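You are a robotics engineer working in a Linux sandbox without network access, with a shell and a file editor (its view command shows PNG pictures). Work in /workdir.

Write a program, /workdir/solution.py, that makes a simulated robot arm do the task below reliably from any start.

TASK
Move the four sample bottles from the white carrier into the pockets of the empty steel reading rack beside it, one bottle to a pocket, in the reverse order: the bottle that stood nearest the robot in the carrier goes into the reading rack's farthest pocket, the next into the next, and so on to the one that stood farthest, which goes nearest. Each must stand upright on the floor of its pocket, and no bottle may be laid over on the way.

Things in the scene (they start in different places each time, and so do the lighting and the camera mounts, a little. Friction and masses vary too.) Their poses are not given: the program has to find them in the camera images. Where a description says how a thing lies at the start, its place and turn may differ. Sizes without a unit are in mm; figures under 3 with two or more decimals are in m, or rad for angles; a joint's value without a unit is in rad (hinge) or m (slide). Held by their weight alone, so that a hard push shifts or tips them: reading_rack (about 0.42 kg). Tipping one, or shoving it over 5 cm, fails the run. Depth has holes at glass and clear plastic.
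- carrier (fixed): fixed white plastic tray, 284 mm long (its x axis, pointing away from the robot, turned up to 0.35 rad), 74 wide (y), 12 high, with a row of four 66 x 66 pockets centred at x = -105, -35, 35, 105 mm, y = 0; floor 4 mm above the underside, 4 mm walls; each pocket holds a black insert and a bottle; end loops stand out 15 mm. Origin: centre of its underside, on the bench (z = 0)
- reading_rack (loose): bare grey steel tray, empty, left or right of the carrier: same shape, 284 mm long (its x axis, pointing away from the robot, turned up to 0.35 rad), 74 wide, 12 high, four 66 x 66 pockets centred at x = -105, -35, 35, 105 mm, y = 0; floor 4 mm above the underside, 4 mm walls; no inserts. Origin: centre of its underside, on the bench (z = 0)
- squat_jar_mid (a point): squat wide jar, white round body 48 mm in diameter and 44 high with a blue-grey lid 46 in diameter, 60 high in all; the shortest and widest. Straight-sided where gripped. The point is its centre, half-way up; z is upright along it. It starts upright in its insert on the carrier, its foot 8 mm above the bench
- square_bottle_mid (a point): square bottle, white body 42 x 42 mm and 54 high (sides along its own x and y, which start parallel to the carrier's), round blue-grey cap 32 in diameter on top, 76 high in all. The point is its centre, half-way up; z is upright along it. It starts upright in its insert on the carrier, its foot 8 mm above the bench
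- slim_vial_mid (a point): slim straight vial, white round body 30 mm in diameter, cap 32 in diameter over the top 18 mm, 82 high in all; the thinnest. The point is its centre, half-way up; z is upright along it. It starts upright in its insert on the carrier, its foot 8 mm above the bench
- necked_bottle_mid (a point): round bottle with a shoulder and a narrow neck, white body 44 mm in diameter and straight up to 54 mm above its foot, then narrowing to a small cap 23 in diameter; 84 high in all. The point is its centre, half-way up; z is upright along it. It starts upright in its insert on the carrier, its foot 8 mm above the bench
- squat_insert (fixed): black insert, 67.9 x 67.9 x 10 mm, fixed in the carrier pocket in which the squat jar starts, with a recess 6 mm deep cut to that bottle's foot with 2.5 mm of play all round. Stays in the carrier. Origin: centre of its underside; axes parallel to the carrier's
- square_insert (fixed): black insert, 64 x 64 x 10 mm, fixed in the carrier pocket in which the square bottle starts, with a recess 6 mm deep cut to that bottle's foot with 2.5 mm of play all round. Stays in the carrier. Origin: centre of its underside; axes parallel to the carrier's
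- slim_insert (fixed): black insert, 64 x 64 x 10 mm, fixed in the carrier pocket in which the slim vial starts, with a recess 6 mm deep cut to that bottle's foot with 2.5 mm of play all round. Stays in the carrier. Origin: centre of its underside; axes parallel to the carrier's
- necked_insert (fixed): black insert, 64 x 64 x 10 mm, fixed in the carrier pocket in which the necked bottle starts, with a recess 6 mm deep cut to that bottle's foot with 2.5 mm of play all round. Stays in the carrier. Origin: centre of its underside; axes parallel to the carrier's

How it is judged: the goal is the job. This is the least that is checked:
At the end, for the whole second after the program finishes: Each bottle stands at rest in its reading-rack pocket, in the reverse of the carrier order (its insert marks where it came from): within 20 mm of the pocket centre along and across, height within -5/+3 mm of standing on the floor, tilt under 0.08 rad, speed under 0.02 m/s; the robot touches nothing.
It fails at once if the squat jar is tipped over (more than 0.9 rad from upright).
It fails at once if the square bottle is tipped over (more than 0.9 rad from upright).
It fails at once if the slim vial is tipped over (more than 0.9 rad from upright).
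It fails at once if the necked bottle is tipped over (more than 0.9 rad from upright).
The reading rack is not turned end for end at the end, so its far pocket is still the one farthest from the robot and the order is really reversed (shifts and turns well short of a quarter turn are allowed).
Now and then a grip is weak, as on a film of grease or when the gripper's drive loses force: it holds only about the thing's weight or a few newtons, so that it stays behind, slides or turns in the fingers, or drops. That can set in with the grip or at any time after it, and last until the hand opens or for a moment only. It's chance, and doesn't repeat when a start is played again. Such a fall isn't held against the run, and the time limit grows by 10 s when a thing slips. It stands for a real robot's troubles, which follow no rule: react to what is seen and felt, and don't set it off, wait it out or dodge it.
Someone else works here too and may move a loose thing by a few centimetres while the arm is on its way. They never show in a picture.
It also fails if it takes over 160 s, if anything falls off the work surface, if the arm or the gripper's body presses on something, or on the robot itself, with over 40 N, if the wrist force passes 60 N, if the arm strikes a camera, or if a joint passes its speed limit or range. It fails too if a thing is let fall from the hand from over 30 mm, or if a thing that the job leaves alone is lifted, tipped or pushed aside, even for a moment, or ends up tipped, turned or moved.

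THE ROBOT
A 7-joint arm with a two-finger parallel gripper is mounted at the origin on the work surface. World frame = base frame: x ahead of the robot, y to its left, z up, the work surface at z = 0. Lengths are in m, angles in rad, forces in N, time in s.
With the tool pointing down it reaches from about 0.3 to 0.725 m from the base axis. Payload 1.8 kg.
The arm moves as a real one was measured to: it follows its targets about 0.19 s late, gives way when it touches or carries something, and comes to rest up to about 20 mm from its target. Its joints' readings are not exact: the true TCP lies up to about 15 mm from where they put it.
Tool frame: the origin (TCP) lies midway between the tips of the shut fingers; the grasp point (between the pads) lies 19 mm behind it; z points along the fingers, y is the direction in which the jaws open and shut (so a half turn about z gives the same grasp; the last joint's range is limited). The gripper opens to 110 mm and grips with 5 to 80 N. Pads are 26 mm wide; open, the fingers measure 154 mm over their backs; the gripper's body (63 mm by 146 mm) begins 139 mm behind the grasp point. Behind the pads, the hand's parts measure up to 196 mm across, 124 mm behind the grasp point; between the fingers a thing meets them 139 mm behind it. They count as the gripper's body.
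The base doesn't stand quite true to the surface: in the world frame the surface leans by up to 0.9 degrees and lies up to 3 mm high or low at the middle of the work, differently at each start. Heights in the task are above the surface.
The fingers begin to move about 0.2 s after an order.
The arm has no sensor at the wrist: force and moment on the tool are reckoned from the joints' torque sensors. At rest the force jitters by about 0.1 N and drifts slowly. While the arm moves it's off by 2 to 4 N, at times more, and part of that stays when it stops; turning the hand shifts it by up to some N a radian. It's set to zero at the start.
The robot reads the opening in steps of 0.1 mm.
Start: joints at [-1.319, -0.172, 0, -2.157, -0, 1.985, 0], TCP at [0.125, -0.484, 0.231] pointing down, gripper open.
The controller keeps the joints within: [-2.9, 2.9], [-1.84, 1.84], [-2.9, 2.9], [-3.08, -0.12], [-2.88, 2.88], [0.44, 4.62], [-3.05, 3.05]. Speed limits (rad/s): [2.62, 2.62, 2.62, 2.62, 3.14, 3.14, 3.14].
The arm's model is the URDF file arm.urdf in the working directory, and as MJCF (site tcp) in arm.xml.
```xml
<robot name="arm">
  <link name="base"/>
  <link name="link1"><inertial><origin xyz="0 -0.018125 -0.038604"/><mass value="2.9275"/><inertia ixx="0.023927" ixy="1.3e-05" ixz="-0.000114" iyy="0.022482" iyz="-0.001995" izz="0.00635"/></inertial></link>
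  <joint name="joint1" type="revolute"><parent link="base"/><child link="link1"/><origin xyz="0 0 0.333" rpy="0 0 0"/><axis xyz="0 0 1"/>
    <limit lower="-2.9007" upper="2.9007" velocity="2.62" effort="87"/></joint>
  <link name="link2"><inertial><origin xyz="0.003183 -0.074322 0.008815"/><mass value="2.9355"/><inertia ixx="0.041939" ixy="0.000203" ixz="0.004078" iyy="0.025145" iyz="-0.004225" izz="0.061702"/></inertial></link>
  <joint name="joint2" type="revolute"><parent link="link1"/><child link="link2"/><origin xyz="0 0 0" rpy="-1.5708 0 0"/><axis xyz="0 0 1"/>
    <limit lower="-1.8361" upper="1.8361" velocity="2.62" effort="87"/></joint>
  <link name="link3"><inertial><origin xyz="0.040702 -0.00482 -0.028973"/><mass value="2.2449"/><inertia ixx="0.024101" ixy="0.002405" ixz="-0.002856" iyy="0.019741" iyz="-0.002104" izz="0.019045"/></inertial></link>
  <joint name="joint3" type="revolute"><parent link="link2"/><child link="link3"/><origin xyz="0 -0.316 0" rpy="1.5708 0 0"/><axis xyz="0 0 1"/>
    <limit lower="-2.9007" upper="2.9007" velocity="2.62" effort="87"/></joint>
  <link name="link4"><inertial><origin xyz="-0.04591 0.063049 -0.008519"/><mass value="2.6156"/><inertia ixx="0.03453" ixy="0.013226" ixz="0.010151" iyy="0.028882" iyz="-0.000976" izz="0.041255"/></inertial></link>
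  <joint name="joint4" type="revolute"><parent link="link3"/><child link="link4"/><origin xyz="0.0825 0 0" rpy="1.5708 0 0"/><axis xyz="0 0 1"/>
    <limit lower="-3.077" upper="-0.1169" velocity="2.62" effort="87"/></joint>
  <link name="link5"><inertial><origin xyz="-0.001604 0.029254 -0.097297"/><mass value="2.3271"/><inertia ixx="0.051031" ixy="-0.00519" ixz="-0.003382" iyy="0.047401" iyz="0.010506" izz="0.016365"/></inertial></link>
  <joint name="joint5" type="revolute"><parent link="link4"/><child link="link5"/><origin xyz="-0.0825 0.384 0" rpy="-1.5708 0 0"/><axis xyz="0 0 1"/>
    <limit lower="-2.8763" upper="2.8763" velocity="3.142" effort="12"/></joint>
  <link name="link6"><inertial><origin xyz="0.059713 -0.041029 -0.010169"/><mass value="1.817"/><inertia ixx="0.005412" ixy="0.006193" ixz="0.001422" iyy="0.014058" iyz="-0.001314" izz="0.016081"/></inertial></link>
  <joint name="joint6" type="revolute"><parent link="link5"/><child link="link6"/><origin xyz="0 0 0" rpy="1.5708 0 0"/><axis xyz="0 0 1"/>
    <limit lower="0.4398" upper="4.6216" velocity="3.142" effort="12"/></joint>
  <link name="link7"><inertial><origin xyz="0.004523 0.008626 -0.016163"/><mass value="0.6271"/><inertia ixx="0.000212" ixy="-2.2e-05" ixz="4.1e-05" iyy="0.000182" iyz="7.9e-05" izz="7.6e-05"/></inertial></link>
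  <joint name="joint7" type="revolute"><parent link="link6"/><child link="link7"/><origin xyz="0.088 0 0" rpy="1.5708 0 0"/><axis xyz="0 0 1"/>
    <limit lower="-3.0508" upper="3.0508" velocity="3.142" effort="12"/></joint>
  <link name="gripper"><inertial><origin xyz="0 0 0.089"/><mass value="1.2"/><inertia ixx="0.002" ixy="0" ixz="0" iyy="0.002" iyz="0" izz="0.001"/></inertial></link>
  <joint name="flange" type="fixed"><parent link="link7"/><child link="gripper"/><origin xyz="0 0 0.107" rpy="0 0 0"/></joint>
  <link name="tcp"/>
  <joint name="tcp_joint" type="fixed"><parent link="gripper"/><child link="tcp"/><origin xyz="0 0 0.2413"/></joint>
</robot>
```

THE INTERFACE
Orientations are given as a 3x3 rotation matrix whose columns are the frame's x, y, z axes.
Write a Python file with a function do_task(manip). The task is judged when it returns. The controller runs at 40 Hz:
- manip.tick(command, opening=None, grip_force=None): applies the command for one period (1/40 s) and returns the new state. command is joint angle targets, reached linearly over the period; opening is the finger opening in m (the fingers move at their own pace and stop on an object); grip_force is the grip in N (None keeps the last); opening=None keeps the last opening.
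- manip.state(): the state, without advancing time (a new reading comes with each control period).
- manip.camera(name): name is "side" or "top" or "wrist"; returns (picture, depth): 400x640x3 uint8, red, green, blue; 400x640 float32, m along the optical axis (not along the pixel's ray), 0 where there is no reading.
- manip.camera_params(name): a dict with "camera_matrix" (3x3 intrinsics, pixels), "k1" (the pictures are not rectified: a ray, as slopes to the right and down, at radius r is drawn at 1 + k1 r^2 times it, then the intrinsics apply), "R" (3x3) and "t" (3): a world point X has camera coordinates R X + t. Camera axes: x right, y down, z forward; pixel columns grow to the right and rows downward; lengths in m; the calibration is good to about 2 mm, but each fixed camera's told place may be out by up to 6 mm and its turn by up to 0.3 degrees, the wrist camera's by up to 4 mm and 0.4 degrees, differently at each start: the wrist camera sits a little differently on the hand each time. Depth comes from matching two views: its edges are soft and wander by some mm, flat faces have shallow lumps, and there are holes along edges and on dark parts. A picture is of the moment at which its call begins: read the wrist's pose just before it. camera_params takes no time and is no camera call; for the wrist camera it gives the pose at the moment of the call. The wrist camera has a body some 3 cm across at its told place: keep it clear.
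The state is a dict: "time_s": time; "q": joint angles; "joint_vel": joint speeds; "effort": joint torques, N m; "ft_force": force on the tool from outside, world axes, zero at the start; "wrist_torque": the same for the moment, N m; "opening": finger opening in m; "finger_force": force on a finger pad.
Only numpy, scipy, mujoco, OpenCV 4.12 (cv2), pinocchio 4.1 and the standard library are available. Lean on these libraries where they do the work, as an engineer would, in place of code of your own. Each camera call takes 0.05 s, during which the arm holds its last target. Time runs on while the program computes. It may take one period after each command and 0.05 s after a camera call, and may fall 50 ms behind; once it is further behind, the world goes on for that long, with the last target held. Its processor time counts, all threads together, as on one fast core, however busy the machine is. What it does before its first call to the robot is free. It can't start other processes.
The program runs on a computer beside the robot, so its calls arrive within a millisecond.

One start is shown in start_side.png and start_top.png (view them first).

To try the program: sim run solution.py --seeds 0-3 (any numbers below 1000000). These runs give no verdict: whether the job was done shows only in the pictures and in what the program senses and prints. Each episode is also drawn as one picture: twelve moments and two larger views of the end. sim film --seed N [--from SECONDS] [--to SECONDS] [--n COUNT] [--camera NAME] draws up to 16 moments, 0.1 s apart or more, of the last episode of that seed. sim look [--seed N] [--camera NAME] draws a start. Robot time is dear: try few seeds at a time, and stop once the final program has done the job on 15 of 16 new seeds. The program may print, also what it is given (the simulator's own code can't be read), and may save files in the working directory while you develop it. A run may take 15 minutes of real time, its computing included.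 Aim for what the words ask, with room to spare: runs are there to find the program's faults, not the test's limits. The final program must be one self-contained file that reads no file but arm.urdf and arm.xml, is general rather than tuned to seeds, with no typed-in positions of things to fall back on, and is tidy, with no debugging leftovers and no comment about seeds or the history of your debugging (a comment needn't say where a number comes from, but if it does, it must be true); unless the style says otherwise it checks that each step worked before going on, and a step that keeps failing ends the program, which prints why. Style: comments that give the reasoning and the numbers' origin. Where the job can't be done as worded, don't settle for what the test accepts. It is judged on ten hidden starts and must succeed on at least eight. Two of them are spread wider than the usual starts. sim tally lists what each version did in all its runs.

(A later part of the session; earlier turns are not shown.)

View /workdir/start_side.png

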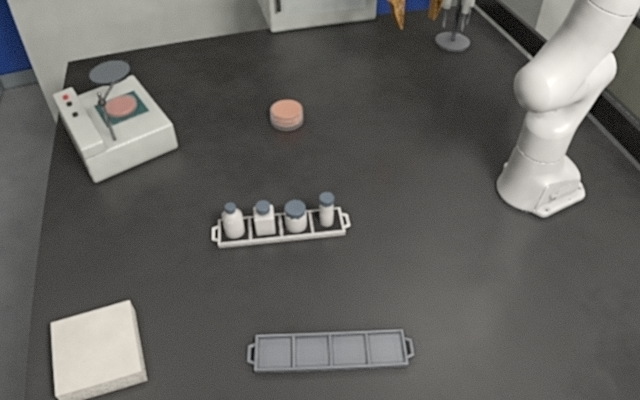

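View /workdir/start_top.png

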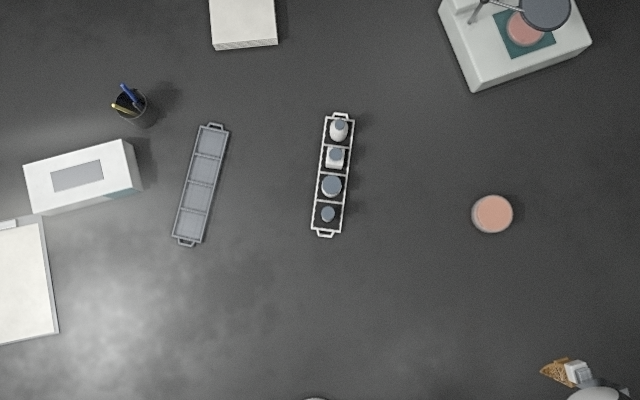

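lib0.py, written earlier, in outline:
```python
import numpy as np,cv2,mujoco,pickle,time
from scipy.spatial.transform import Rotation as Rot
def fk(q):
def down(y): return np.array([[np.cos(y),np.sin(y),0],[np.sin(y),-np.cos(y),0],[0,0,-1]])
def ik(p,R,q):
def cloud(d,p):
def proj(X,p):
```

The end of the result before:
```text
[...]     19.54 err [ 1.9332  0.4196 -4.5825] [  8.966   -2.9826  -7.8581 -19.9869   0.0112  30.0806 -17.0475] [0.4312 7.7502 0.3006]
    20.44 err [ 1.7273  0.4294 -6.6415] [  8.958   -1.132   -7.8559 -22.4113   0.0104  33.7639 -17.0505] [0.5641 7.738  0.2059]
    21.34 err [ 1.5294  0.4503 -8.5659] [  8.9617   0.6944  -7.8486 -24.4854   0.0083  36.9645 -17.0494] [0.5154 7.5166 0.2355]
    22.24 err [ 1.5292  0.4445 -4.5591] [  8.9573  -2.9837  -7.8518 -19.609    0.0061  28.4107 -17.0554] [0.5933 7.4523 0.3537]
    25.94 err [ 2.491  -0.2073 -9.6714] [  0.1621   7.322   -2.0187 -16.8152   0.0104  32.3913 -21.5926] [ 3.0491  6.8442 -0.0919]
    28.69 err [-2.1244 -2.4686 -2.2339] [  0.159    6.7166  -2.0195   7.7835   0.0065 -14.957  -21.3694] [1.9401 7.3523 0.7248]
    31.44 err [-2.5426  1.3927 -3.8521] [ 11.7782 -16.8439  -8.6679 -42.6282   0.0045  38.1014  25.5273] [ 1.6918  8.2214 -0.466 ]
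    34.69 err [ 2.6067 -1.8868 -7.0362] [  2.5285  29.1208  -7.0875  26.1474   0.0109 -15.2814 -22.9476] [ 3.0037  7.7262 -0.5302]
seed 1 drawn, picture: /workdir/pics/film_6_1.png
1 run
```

```bash
cd /workdir; cat > v2.py <<'E'
from lib0 import *
import glob
log,pics,C,Rk,c=pickle.load(open(sorted(glob.glob('d/s1_*'))[-1],'rb'))
rows=[]
for i,d,p,s in pics[1:]:
    X=cloud(d,p);z=X[...,2]-X[...,:2]@c[:2]-c[2]
    h=cv2.applyColorMap(np.clip((z+.01)/(.11 if len(rows)<4 else .035)*255,0,255).astype('u1'),cv2.COLORMAP_TURBO);h[d==0]=0
    rows.append(np.hstack([i[...,::-1],h]))
cv2.imwrite('m.png',np.vstack(rows[:4]));cv2.imwrite('m2.png',np.vstack(rows[4:]))
t=np.array([s['time_s'] for _,s in log]);qc=np.array([q for q,_ in log]);q=np.array([s['q'] for _,s in log])
def plot(series,fn,W=1600,H=170):
    ims=[]
    for name,t,ys in series:
        im=np.full((H,W,3),255,'u1');ys=np.atleast_2d(ys);lo,hi=ys.min(),ys.max()+1e-9
        for s in range(int(t[0])+1,int(t[-1])+1):
            x=int((s-t[0])/(t[-1]-t[0])*W);cv2.line(im,(x,0),(x,H),(225,225,225));cv2.putText(im,str(s),(x,H-2),0,.35,(0,0,0))
        y0=int(H-5-(0-lo)/(hi-lo)*(H-10));cv2.line(im,(0,y0),(W,y0),(180,180,180))
        for y,col in zip(ys,[(0,0,255),(0,160,0),(255,0,0),(0,0,0)]):
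            cv2.polylines(im,[np.c_[(t-t[0])/(t[-1]-t[0])*W,H-5-(y-lo)/(hi-lo)*(H-10)].astype('i4')],False,col)
        cv2.putText(im,f'{name} {lo:.4f}..{hi:.4f}',(5,15),0,.5,(0,0,0));ims.append(im)
    cv2.imwrite(fn,np.vstack(ims))
L=7;e=q[L:]-qc[:-L];v=np.gradient(qc,axis=0)[:-L]*40
plot([(f'q{j+1}',t[L:],[e[:,j],np.clip(v[:,j]*.05,-.02,.02)]) for j in [0,1,2,3,5,6]]+[('f',t,np.array([s['ft_force'] for _,s in log]).T),('op',t,[s['opening'] for _,s in log])],'m3.png')
E
python3 v2.py
```

View /workdir/m.png

View /workdir/m2.png

View /workdir/m3.png

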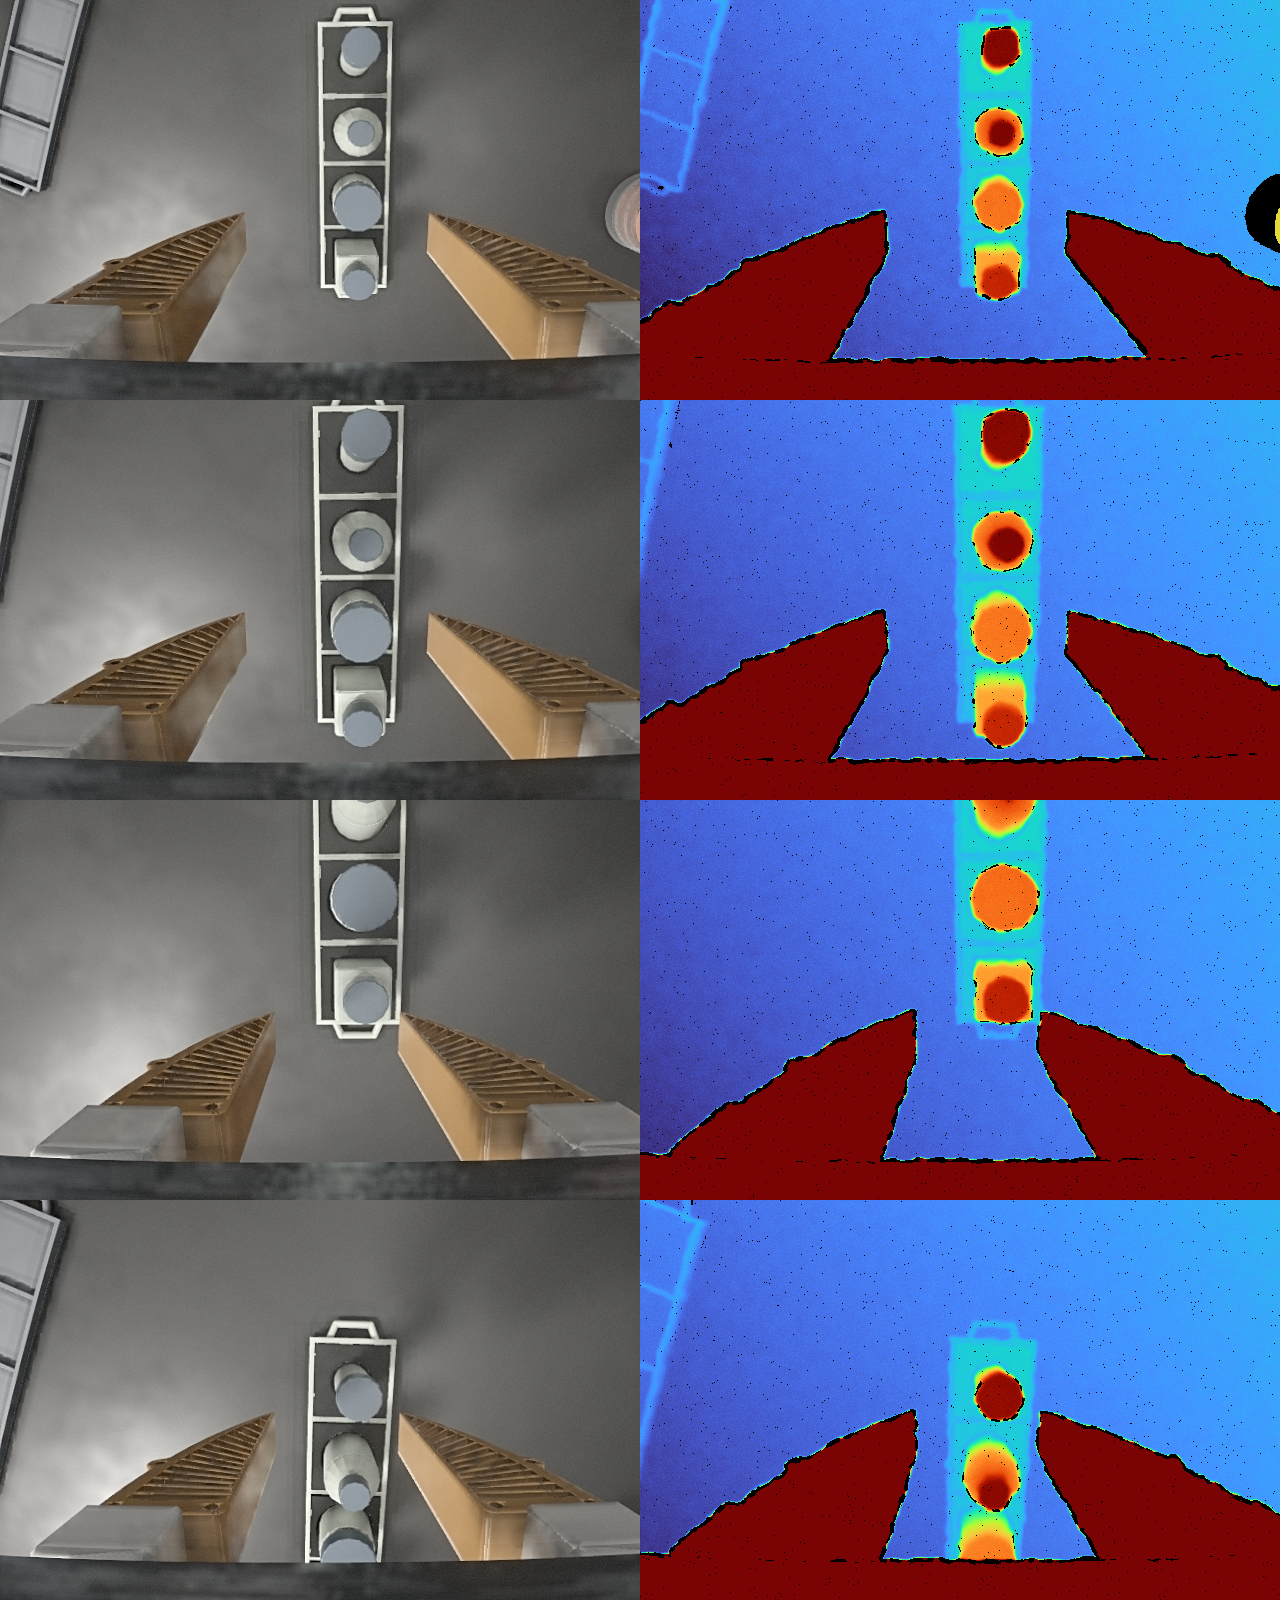

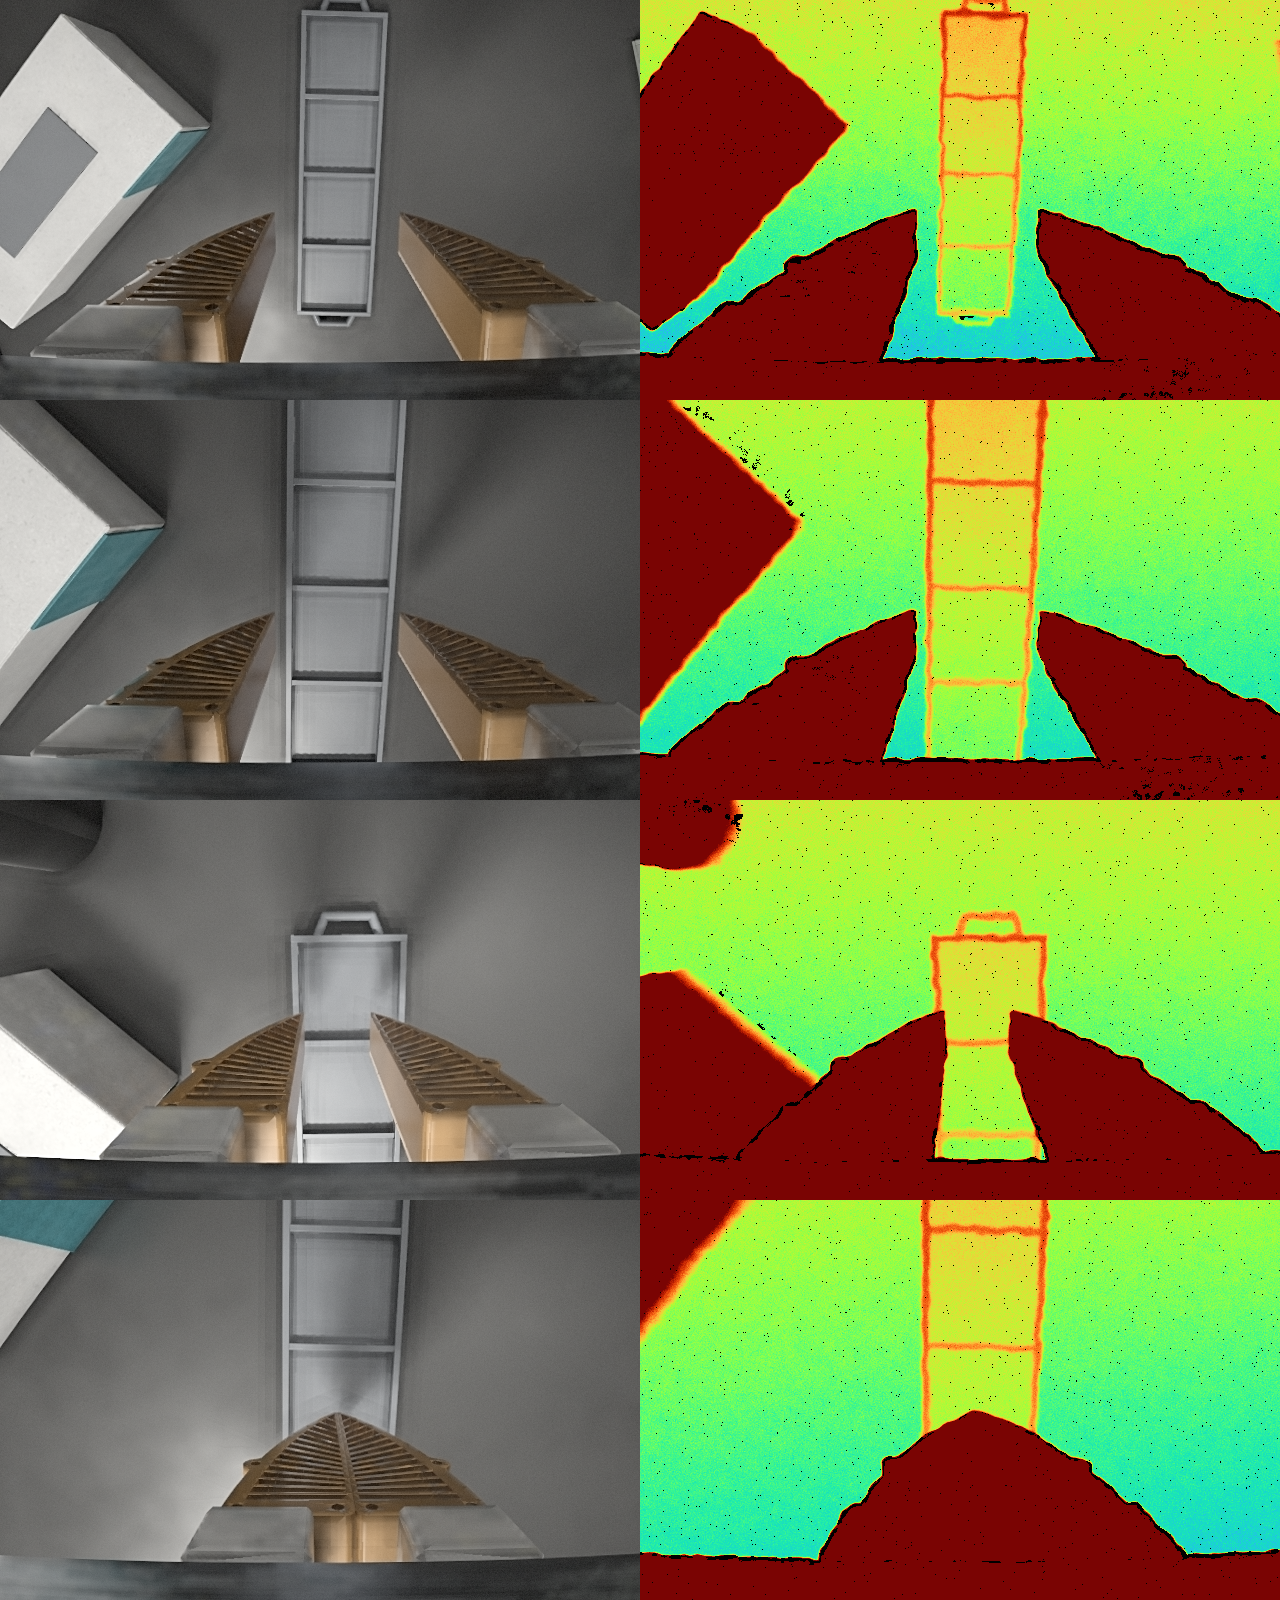

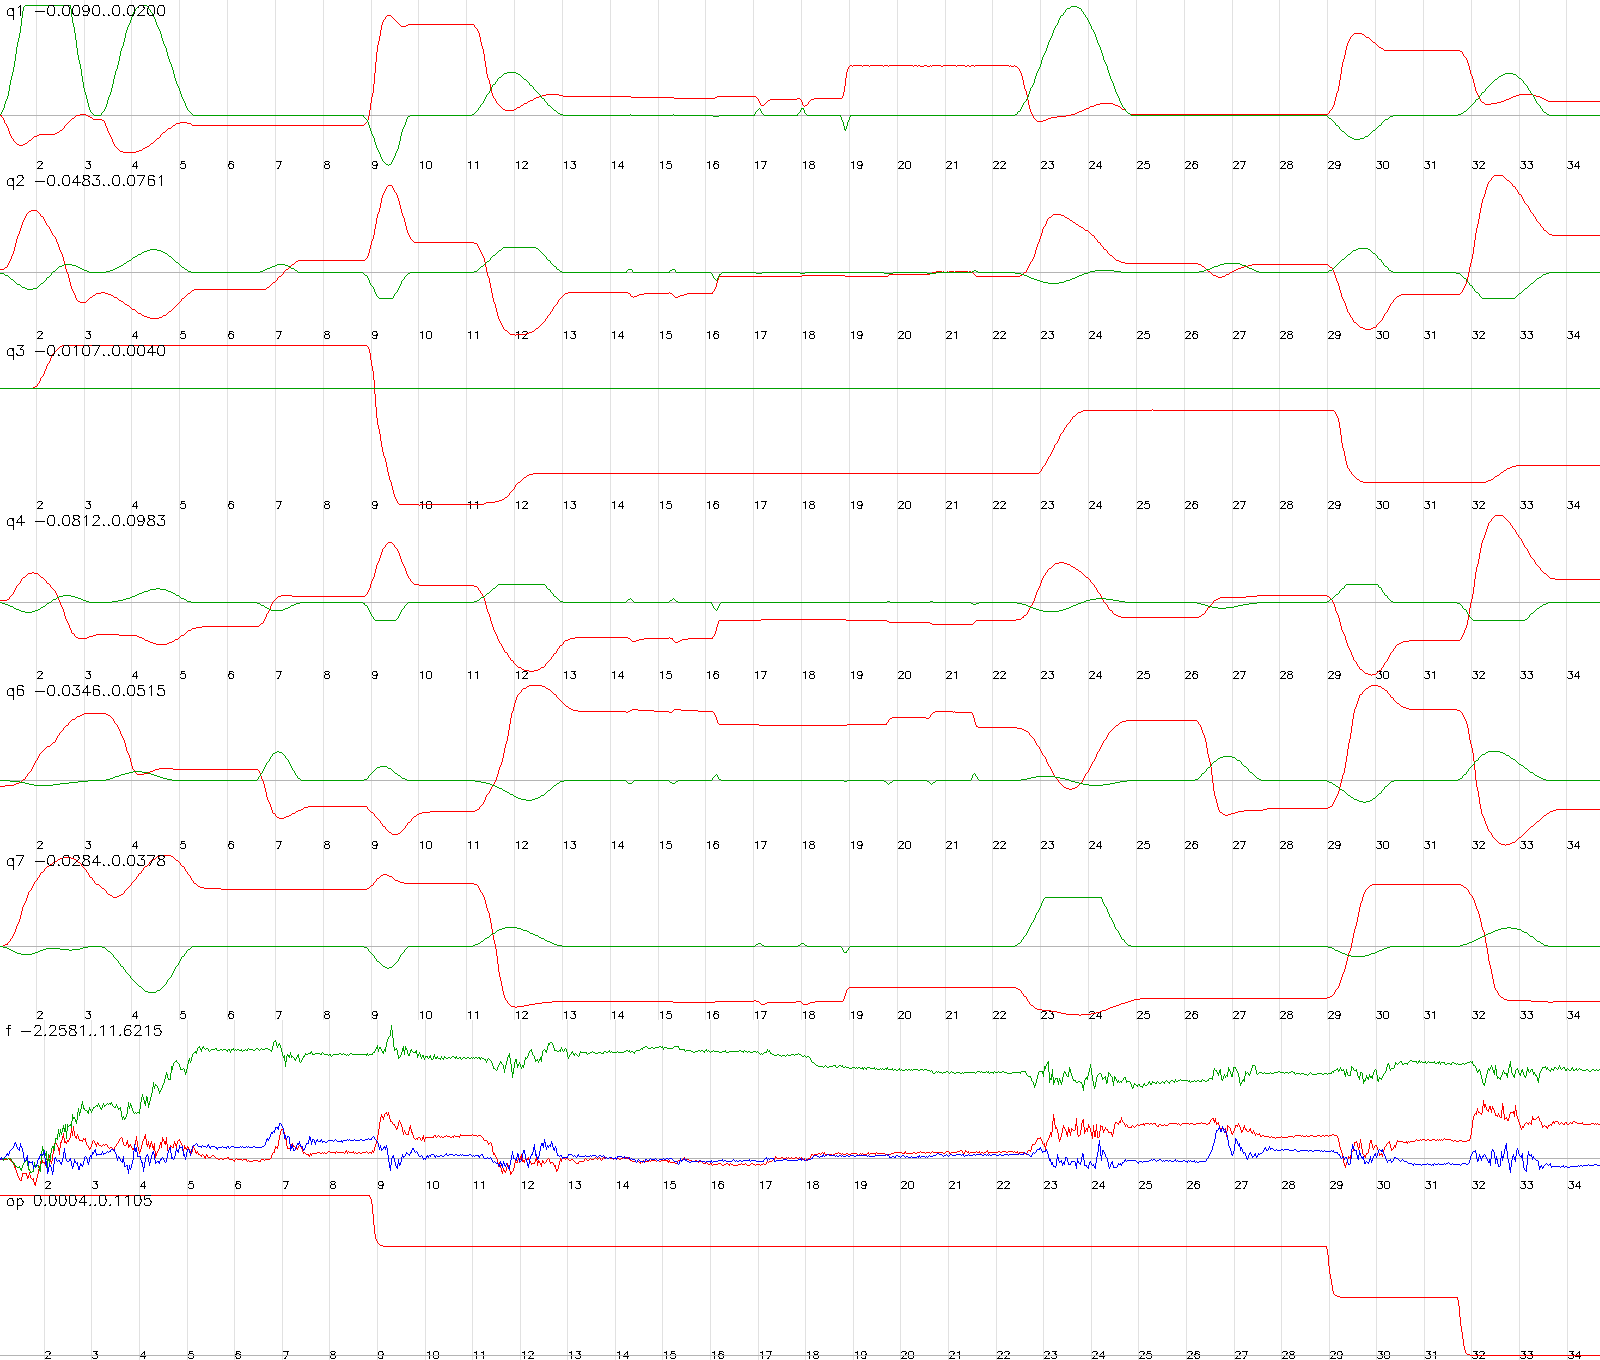

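```bash
cd /workdir; cat > v3.py <<'E'
from lib0 import *
import glob
from scipy.optimize import least_squares
log,pics,C,Rk,c=pickle.load(open(sorted(glob.glob('d/s1_*'))[-1],'rb'))
t=np.array([s['time_s'] for _,s in log]);qc=np.array([q for q,_ in log]);q=np.array([s['q'] for _,s in log]);v=np.array([s['joint_vel'] for _,s in log]);tau=np.array([s['effort'] for _,s in log])
acc=np.gradient(v,axis=0)*40
Js=[];Ms=[];G=[];Jf=[]
for k in range(len(q)):
    D.qpos[:]=q[k];D.qvel[:]=v[k];mujoco.mj_forward(M,D);J=np.zeros((6,7));mujoco.mj_jacSite(M,D,J[:3],J[3:],0);Js.append(J)
    J=np.zeros((6,7));mujoco.mj_jacBody(M,D,J[:3],J[3:],8);Jf.append(J)
    r=np.zeros(7);mujoco.mj_mulM(M,D,r,acc[k]);Ms.append(r);G.append(D.qfrc_bias.copy())
Js=np.array(Js);Jf=np.array(Jf);Ms=np.array(Ms);G=np.array(G)
print('tau-g',(tau-G)[[240,330,420,550,1000,1110]])
for name,JJ in [('tcp',Js),('fl',Jf)]:
 for L in range(0,5):
  e=np.roll(qc,L,0)-q
  A=[];b=[]
  for j in [0,1,3,5,6]:
    for k in range(10,len(q)):
      if abs(v[k,j])>.02:
        J=JJ[k];r=np.zeros(7*4+4);r[j]=e[k,j];r[7+j]=-v[k,j];r[14+j]=-np.sign(v[k,j]);r[21+j]=1
        r[28]=J[:3,j]@J[:3]@e[k];r[29]=J[3:,j]@J[3:]@e[k];r[30]=-J[:3,j]@J[:3]@v[k];r[31]=-J[3:,j]@J[3:]@v[k]
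        A.append(r);b.append(Ms[k,j])
  A=np.array(A);b=np.array(b);x=np.linalg.lstsq(np.delete(A,28,1),b-400*A[:,28],rcond=None)[0];x=np.insert(x,28,400)
  print(name,L,(A@x-b).std(),x[28:]);
  if L in(1,2):print(x[:28].reshape(4,7))
k=np.searchsorted(t,8.55);print(np.c_[t,qc[:,3],q[:,3],[s['opening'] for _,s in log]][k:k+25])
E
python3 v3.py
```

```text
tau-g [[-5.7066  1.2471 -5.8823 -0.6233 -0.4861  0.4406  0.0711]
 [-7.0996 -3.0208 -6.0947  0.6769 -0.2398  0.8237  0.1433]
 [-4.2216  1.0582 -3.5713  3.3055  0.3142  0.5369  1.2672]
 [-6.844  -0.1423 -5.696   2.3273 -0.0175 -0.6563  1.3013]
 [-3.9149 -1.4592 -3.6101  0.1024  0.134  -1.3937  1.2031]
 [-5.5793  0.6963 -4.9036 -0.4006  0.339  -0.101   1.1405]]
tcp 0 0.45600062685100534 [400.      -8.2765  70.8062  -2.2595]
tcp 1 0.3944248998052199 [400.      -9.906   61.4282  -2.3056]
[[  7.5515  28.8724   0.     -14.9924  -0.      78.9622  -6.9175]
 [ -0.4479   5.2574   0.      -2.0544  -0.      10.9714  -0.6786]
 [  0.9542   0.7759  -0.       0.4054   0.       2.0709  -0.3435]
 [  0.1663   1.567    0.      -1.0449   0.       0.5329   0.0623]]
tcp 2 0.3442895970777236 [400.     -10.8117  51.0502  -2.1492]
[[ 41.1255  35.8676   0.      -9.1338  -0.      88.5016 -11.9525]
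 [  3.9887   6.0941   0.      -0.3038   0.      10.9005  -1.239 ]
 [  1.2035   0.864    0.       0.5563   0.       2.2311  -0.4849]
 [  0.4626   1.5865   0.      -1.0286   0.       0.6704   0.0382]]
tcp 3 0.31198874007778715 [400.     -11.0474  39.9331  -1.8157]
tcp 4 0.31114943773485965 [400.     -10.8774  28.9317  -1.3497]
fl 0 0.23602437641990412 [400.      13.2515  68.128    2.6318]
fl 1 0.17885673065463603 [400.      14.3481  57.8999   2.5984]
[[-19.0302   2.5849  -0.       9.1016   0.      20.2899   3.6684]
 [ -3.3473   1.3631  -0.       2.7372   0.       2.5655   0.4935]
 [  0.5217   0.8266  -0.       0.5991   0.       0.641    0.3693]
 [ -0.0073   1.3666   0.      -1.0342   0.      -0.0127  -0.0073]]
fl 2 0.13702587399261937 [400.      15.6123  46.8962   2.5364]
[[ 9.3462  9.8061 -0.     15.4918  0.     21.6681  9.8894]
 [ 1.1825  3.0257  0.      3.9414  0.      2.2678  1.1896]
 [ 0.7298  0.9277  0.      0.7511 -0.      0.6827  0.541 ]
 [ 0.2358  1.4048  0.     -1.0267  0.      0.0132  0.0006]]
fl 3 0.13244439263005842 [400.      16.598   35.3234   2.3675]
fl 4 0.18205553179919184 [400.      16.8864  23.9096   2.0626]
[[ 8.5667 -2.0263 -2.0194  0.1105]
 [ 8.5917 -2.0263 -2.0194  0.1105]
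 [ 8.6667 -2.0263 -2.0194  0.1105]
 [ 8.6917 -2.0267 -2.0194  0.1105]
 [ 8.7167 -2.0276 -2.0194  0.1105]
 [ 8.7417 -2.0294 -2.0194  0.1105]
 [ 8.7667 -2.0321 -2.0194  0.1105]
 [ 8.7917 -2.036  -2.0194  0.1105]
 [ 8.8167 -2.0411 -2.0194  0.1105]
 [ 8.8417 -2.0474 -2.0194  0.1105]
 [ 8.8667 -2.055  -2.0194  0.1075]
 [ 8.8917 -2.0638 -2.0195  0.1014]
 [ 8.9167 -2.0739 -2.0196  0.0934]
 [ 8.9417 -2.0851 -2.0201  0.0861]
 [ 8.9667 -2.0973 -2.0209  0.0815]
 [ 8.9917 -2.1104 -2.0225  0.0788]
 [ 9.0167 -2.1243 -2.0249  0.0772]
 [ 9.0417 -2.1388 -2.0284  0.0764]
 [ 9.0667 -2.1538 -2.0329  0.0758]
 [ 9.0917 -2.1691 -2.0386  0.0754]
 [ 9.1167 -2.1847 -2.0455  0.0753]
 [ 9.1417 -2.2002 -2.0535  0.0751]
 [ 9.1667 -2.2155 -2.0626  0.0751]
 [ 9.1917 -2.2306 -2.0728  0.0751]
 [ 9.2167 -2.2453 -2.0838  0.075 ]]
```

```bash
cd /workdir; cat > sur.py <<'E'
from lib0 import *
import glob
from collections import deque
class Sur:
    def __init__(s,x,q):
        s.m=mujoco.MjModel.from_xml_path('arm.xml');s.m.opt.gravity[:]=0;s.m.opt.timestep=.005;s.m.opt.integrator=3
        s.d=mujoco.MjData(s.m);s.d.qpos[:]=q
        s.Kq=np.array([40,30,50,25,35,25,10.])*x[0];s.m.dof_damping[:]=np.array([4,6,5,5,3,2,1.])*x[1]
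        s.Kx=np.repeat([400*x[2],15*x[3]],3);s.Dx=np.repeat([37*x[4],2*x[5]],3);s.m.dof_frictionloss[:]=np.abs(x[6:13]);s.fz=x[13];s.dl=x[14]
        s.m.dof_solimp[:,:2]=.999;s.m.dof_solref[:,0]=.01
        s.h=deque([q.copy()]*8,8);s.J=np.zeros((6,7));mujoco.mj_forward(s.m,s.d)
    def tick(s,c):
        s.h.append(np.array(c))
        for k in range(5):
            a=6+(k+1)/5-s.dl;i=int(a);qc=s.h[i]+(s.h[min(i+1,7)]-s.h[i])*(a-i)
            mujoco.mj_jacBody(s.m,s.d,s.J[:3],s.J[3:],8);e=qc-s.d.qpos;J=s.J
            s.d.qfrc_applied[:]=s.Kq*e+J.T@(s.Kx*(J@e)-s.Dx*(J@s.d.qvel))-J[2]*s.fz
            mujoco.mj_step(s.m,s.d)
        return s.d.qpos.copy(),s.d.qvel.copy()
if __name__=='__main__':
    from scipy.optimize import least_squares
    log=pickle.load(open(sorted(glob.glob('d/s1_*'))[-1],'rb'))[0]
    qc=np.array([q for q,_ in log]);q=np.array([s['q'] for _,s in log])
    def f(x):
        S=Sur(x,q[0]);return (np.array([S.tick(c)[0] for c in qc])-q).ravel()
    r=least_squares(f,[.4,.5,1,1,1,1,.7,.9,.7,.75,.7,.68,.54,3,2.],diff_step=.02,max_nfev=25)
    print(r.x,r.fun.reshape(-1,7).std(0));np.save('sur.npy',r.x)
E
time python3 sur.py
```

```text
[ 0.6137  0.7407  0.8865  1.2557  1.0931  1.3572  0.5579  1.0085 -0.4524  0.6183  5.2823  0.5528  0.5091  3.1053  2.4411] [0.0031 0.0013 0.003  0.0014 0.0001 0.001  0.0012]

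real	0m31.610s
user	0m38.112s
sys	0m0.060s
```

```bash
cd /workdir; cat > tune.py <<'E'
from sur import *
x0=np.load('sur.npy');x0[10]=.7;x0[8]=.6
KQ=np.array([40,30,50,25,35,25,10.])*.6;KX=np.repeat([360,19.],3);FR=np.array([.56,1,.5,.62,.55,.55,.5])
DQ=np.array([4,6,5,5,3,2,1.])*.74;DX=np.repeat([40,2.7],3)
def KD(q):
    fk(q);mujoco.mj_comPos(M,D);J=np.zeros((6,7));mujoco.mj_jacBody(M,D,J[:3],J[3:],8);return np.diag(KQ)+J.T@(KX[:,None]*J),np.diag(DQ)+J.T@(DX[:,None]*J)
W=[([.5,-.1,.12],.2,1),([.5,-.1,.03],.2,1.5),([.5,-.1,.045],.2,.7),([.65,.2,.045],-.2,3.5),([.653,.198,.045],-.2,.3),([.653,.198,.025],-.2,1.2),([.653,.198,.12],-.2,1),([.42,-.12,.12],.2,2),([.424,-.117,.12],.2,.3),([.424,-.117,.03],.2,1.5)]
q=ik(np.array([.45,-.1,.15]),down(0),np.array([0,0,0,-2,0,2,0.]));p=np.array([.45,-.1,.15]);y=0;ref=[q]*20;ends=[]
for P,Y,T in W:
    n=int(T*40)
    for k in range(1,n+1):
        a=k/n;a=a**3*(10-15*a+6*a*a);q=ik(p+(P-p)*a,down(y+(Y-y)*a),q);ref.append(q)
    p=np.array(P);y=Y;ref+=[q]*28;ends.append(len(ref)-1)
ref=np.array(ref);KDs=[KD(q) for q in ref];P=[fk(q) for q in ref]
def run(x,kp,ki,ff,fs,e0,L=5):
    S=Sur(x,ref[0]);I=np.zeros(7);q=ref[0];E=[];A=[];V=[]
    for k in range(len(ref)):
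        g=lambda i:ref[max(i,0)]
        e=g(k-L-1)-q;K,Dm=KDs[k];v=(g(k-L+4)-g(k-L+2))*20
        I+=ki*(K@e)/40
        tau=I+Dm@v+ff*FR*np.clip(v/.01+fs*e/e0,-1,1)
        q,vv=S.tick(g(k-L+3)+kp*e+np.linalg.solve(K,tau))
        a,R=fk(q);b,B=P[max(k-L,0)];E.append(a-b);A.append(Rot.from_matrix(R@B.T).magnitude());V.append(abs(vv).max())
    E=np.array(E)[40:]*1e3;A=np.array(A)[40:]*1e3;en=np.array(ends)-40
    return np.r_[abs(E).max(0),A.max(),np.linalg.norm(E[en],axis=1).max(),np.linalg.norm(E[en],axis=1).mean(),A[en].max(),np.array(V)[ends].max()]
np.set_printoptions(precision=2)
xa=x0.copy();xa[6:13]*=.6;xa[14]=3;xb=x0.copy();xb[6:13]*=1.4
for a in [(0,3,0,0,1),(.7,3,0,0,1),(.7,3,.8,0,1),(.5,2,.8,1,.004),(.5,2,.8,1,.008),(.3,1.5,.8,1,.006),(.7,2,.7,1,.01),(.7,4,.7,1,.01),(1,3,.7,0,.01),(1,5,.7,0,.01),(1.3,4,.7,0,.01)]:
    print(a)
    for x in (x0,xa,xb):print('   ',run(x,*a))
E
time python3 tune.py
```

```text
(0, 3, 0, 0, 1)
    [11.09  8.86 14.74 22.17  8.58  3.62 14.43  0.06]
    [10.13  7.95 16.22 15.49  7.9   2.58  9.32  0.07]
    [14.72 11.35 16.61 29.08 10.83  4.84 22.17  0.04]
(0.7, 3, 0, 0, 1)
    [ 6.06  3.8  10.93 18.84  3.48  1.17  6.26  0.02]
    [ 6.38  3.95 12.72 12.07  3.14  1.18  7.16  0.01]
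    [ 8.81  4.28 13.47 26.    6.    1.48  5.97  0.01]
(0.7, 3, 0.8, 0, 1)
    [ 5.33  3.97 10.02 12.26  2.28  1.08  4.35  0.01]
    [ 5.21  4.57 11.2   9.33  4.29  1.66  9.23  0.04]
    [ 6.67  3.85 10.51 19.62  3.68  1.44  6.71  0.02]
(0.5, 2, 0.8, 1, 0.004)
    [ 4.43  4.67  9.97 11.32  1.68  0.96  4.27  0.01]
    [ 4.92  4.82 11.64  7.23  2.66  1.02  2.55  0.06]
    [ 5.32  4.34  9.86 19.93  2.83  1.38  4.64  0.01]
(0.5, 2, 0.8, 1, 0.008)
    [ 4.34  4.63  9.96 12.52  1.73  1.24  5.83  0.01]
    [ 5.13  5.22 11.59  7.39  2.13  1.08  3.87  0.06]
    [ 5.23  4.31  9.9  21.28  2.83  1.41  5.53  0.  ]
(0.3, 1.5, 0.8, 1, 0.006)
    [ 5.42  5.48 10.33 11.93  1.87  1.36  6.09  0.  ]
    [ 6.07  5.49 12.12  8.17  1.77  0.76  3.83  0.05]
    [ 6.3   5.09  9.66 22.13  4.05  1.91  5.86  0.01]
(0.7, 2, 0.7, 1, 0.01)
    [ 3.77  3.9   9.27 13.24  1.66  1.15  5.48  0.  ]
    [ 4.69  5.02 10.75  5.67  2.81  1.24  4.17  0.04]
    [ 5.35  3.49  9.18 21.2   3.02  1.26  5.57  0.01]
(0.7, 4, 0.7, 1, 0.01)
    [ 3.99  4.01 10.43 12.57  2.18  1.04  3.43  0.02]
    [ 5.17  4.1  12.44  8.54  7.11  1.61  6.8   0.11]
    [ 5.7   3.72 12.06 19.6   2.69  1.13  5.22  0.01]
(1, 3, 0.7, 0, 0.01)
    [ 4.26  3.28  9.35 12.27  1.65  1.    3.82  0.  ]
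    [ 4.7   3.95 10.26  8.44  3.35  1.26  5.54  0.04]
    [ 5.49  3.18  9.62 18.96  3.51  1.49  5.91  0.01]
(1, 5, 0.7, 0, 0.01)
    [ 4.41  3.28  9.87 10.68  3.99  1.26  6.18  0.01]
    [ 6.54  2.75 11.79 10.55  4.93  1.82  4.81  0.09]
    [ 6.56  3.35 12.41 17.14  3.43  1.41  6.72  0.03]
(1.3, 4, 0.7, 0, 0.01)
    [ 3.5   2.99  8.97 11.09  1.61  0.82  4.36  0.01]
    [ 4.67  3.38 11.    8.21  2.96  1.09  4.32  0.05]
    [ 5.59  3.13 10.72 17.01  1.99  1.03  3.95  0.02]

real	0m3.862s
user	0m4.402s
sys	0m0.056s
```

```bash
cd /workdir; python3 - <<'E'
s=open('tune.py').read()
s=s.replace("return np.diag(KQ)+J.T@(KX[:,None]*J),np.diag(DQ)+J.T@(DX[:,None]*J)","mujoco.mj_crb(M,D);mujoco.mj_forward(M,D);Mm=np.array([(lambda r:(mujoco.mj_mulM(M,D,r,e),r)[1])(np.zeros(7)) for e in np.eye(7)]);return np.diag(KQ)+J.T@(KX[:,None]*J),np.diag(DQ)+J.T@(DX[:,None]*J),Mm")
s=s.replace("K,Dm=KDs[k];v=(g(k-L+4)-g(k-L+2))*20","K,Dm,Mm=KDs[k];v=(g(k-L+4)-g(k-L+2))*20;ac=(g(k-L+4)+g(k-L+2)-2*g(k-L+3))*1600")
s=s.replace("tau=I+Dm@v","tau=I+Dm@v+Mm@ac").replace("g(k-L+3)+kp","g(k-L+2)+kp").replace("g(k-L+4)","g(k-L+3)").replace("-g(k-L+2))*20","-g(k-L+1))*20").replace("+g(k-L+2)-2*g(k-L+3)","+g(k-L+1)-2*g(k-L+2)")
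s=s[:s.index('for a in [')]+'''for a in [(1,3,.7,0,.01),(1,2,.7,1,.01),(1,2.5,.8,1,.02),(1.3,3,.7,0,.01),(1.3,3,.7,1,.02),(1.6,3,.7,0,.01),(2,4,.7,0,.01)]:
    print(a)
    for x in (x0,xa,xb):print('   ',run(x,*a))
'''
open('tune.py','w').write(s)
E
python3 tune.py
```

```text
(1, 3, 0.7, 0, 0.01)
    [2.68 1.6  3.52 7.85 2.05 0.72 6.14 0.01]
    [2.92 3.03 2.63 8.21 1.88 0.91 3.39 0.01]
    [ 5.36  2.1   5.2  17.28  2.89  0.99  7.58  0.01]
(1, 2, 0.7, 1, 0.01)
    [2.74 1.65 3.71 8.71 2.01 0.89 4.   0.  ]
    [2.85 2.96 1.87 7.7  1.43 0.91 2.87 0.  ]
    [ 4.63  2.17  5.7  19.87  3.22  1.28  6.8   0.01]
(1, 2.5, 0.8, 1, 0.02)
    [1.7  1.83 3.09 8.17 1.59 0.74 3.63 0.  ]
    [2.99 2.63 2.29 9.29 1.36 0.81 3.69 0.01]
    [ 4.6   1.78  5.   16.56  3.07  1.08  6.91  0.02]
(1.3, 3, 0.7, 0, 0.01)
    [2.66 1.74 3.23 7.94 1.84 0.78 5.28 0.01]
    [2.91 2.77 2.4  7.97 1.37 0.99 3.62 0.01]
    [ 5.23  1.86  4.69 17.18  2.94  1.01  8.66  0.01]
(1.3, 3, 0.7, 1, 0.02)
    [2.38 1.79 3.6  7.94 1.57 0.76 4.6  0.01]
    [2.76 2.68 2.24 7.76 1.32 0.85 3.1  0.  ]
    [ 4.86  1.88  4.58 17.19  2.5   0.92  7.86  0.02]
(1.6, 3, 0.7, 0, 0.01)
    [2.91 1.87 3.69 8.79 2.01 0.89 4.36 0.01]
    [2.79 3.59 2.51 7.52 1.32 0.9  4.06 0.03]
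    [ 4.97  2.57  5.9  17.16  2.57  0.9   7.5   0.02]
(2, 4, 0.7, 0, 0.01)
    [1597.16 1219.38 1031.54 3134.93  884.8   328.5  2754.21   69.67]
    [1705.48 1227.03 1305.44 3139.   1135.85  450.12 2940.12   78.97]
    [1458.68 1009.39 1081.77 3130.35  653.7   222.73 2581.63   27.68]
WARNING: Nan, Inf or huge value in QACC at DOF 5. The simulation is unstable. Time = 14.3650.
```

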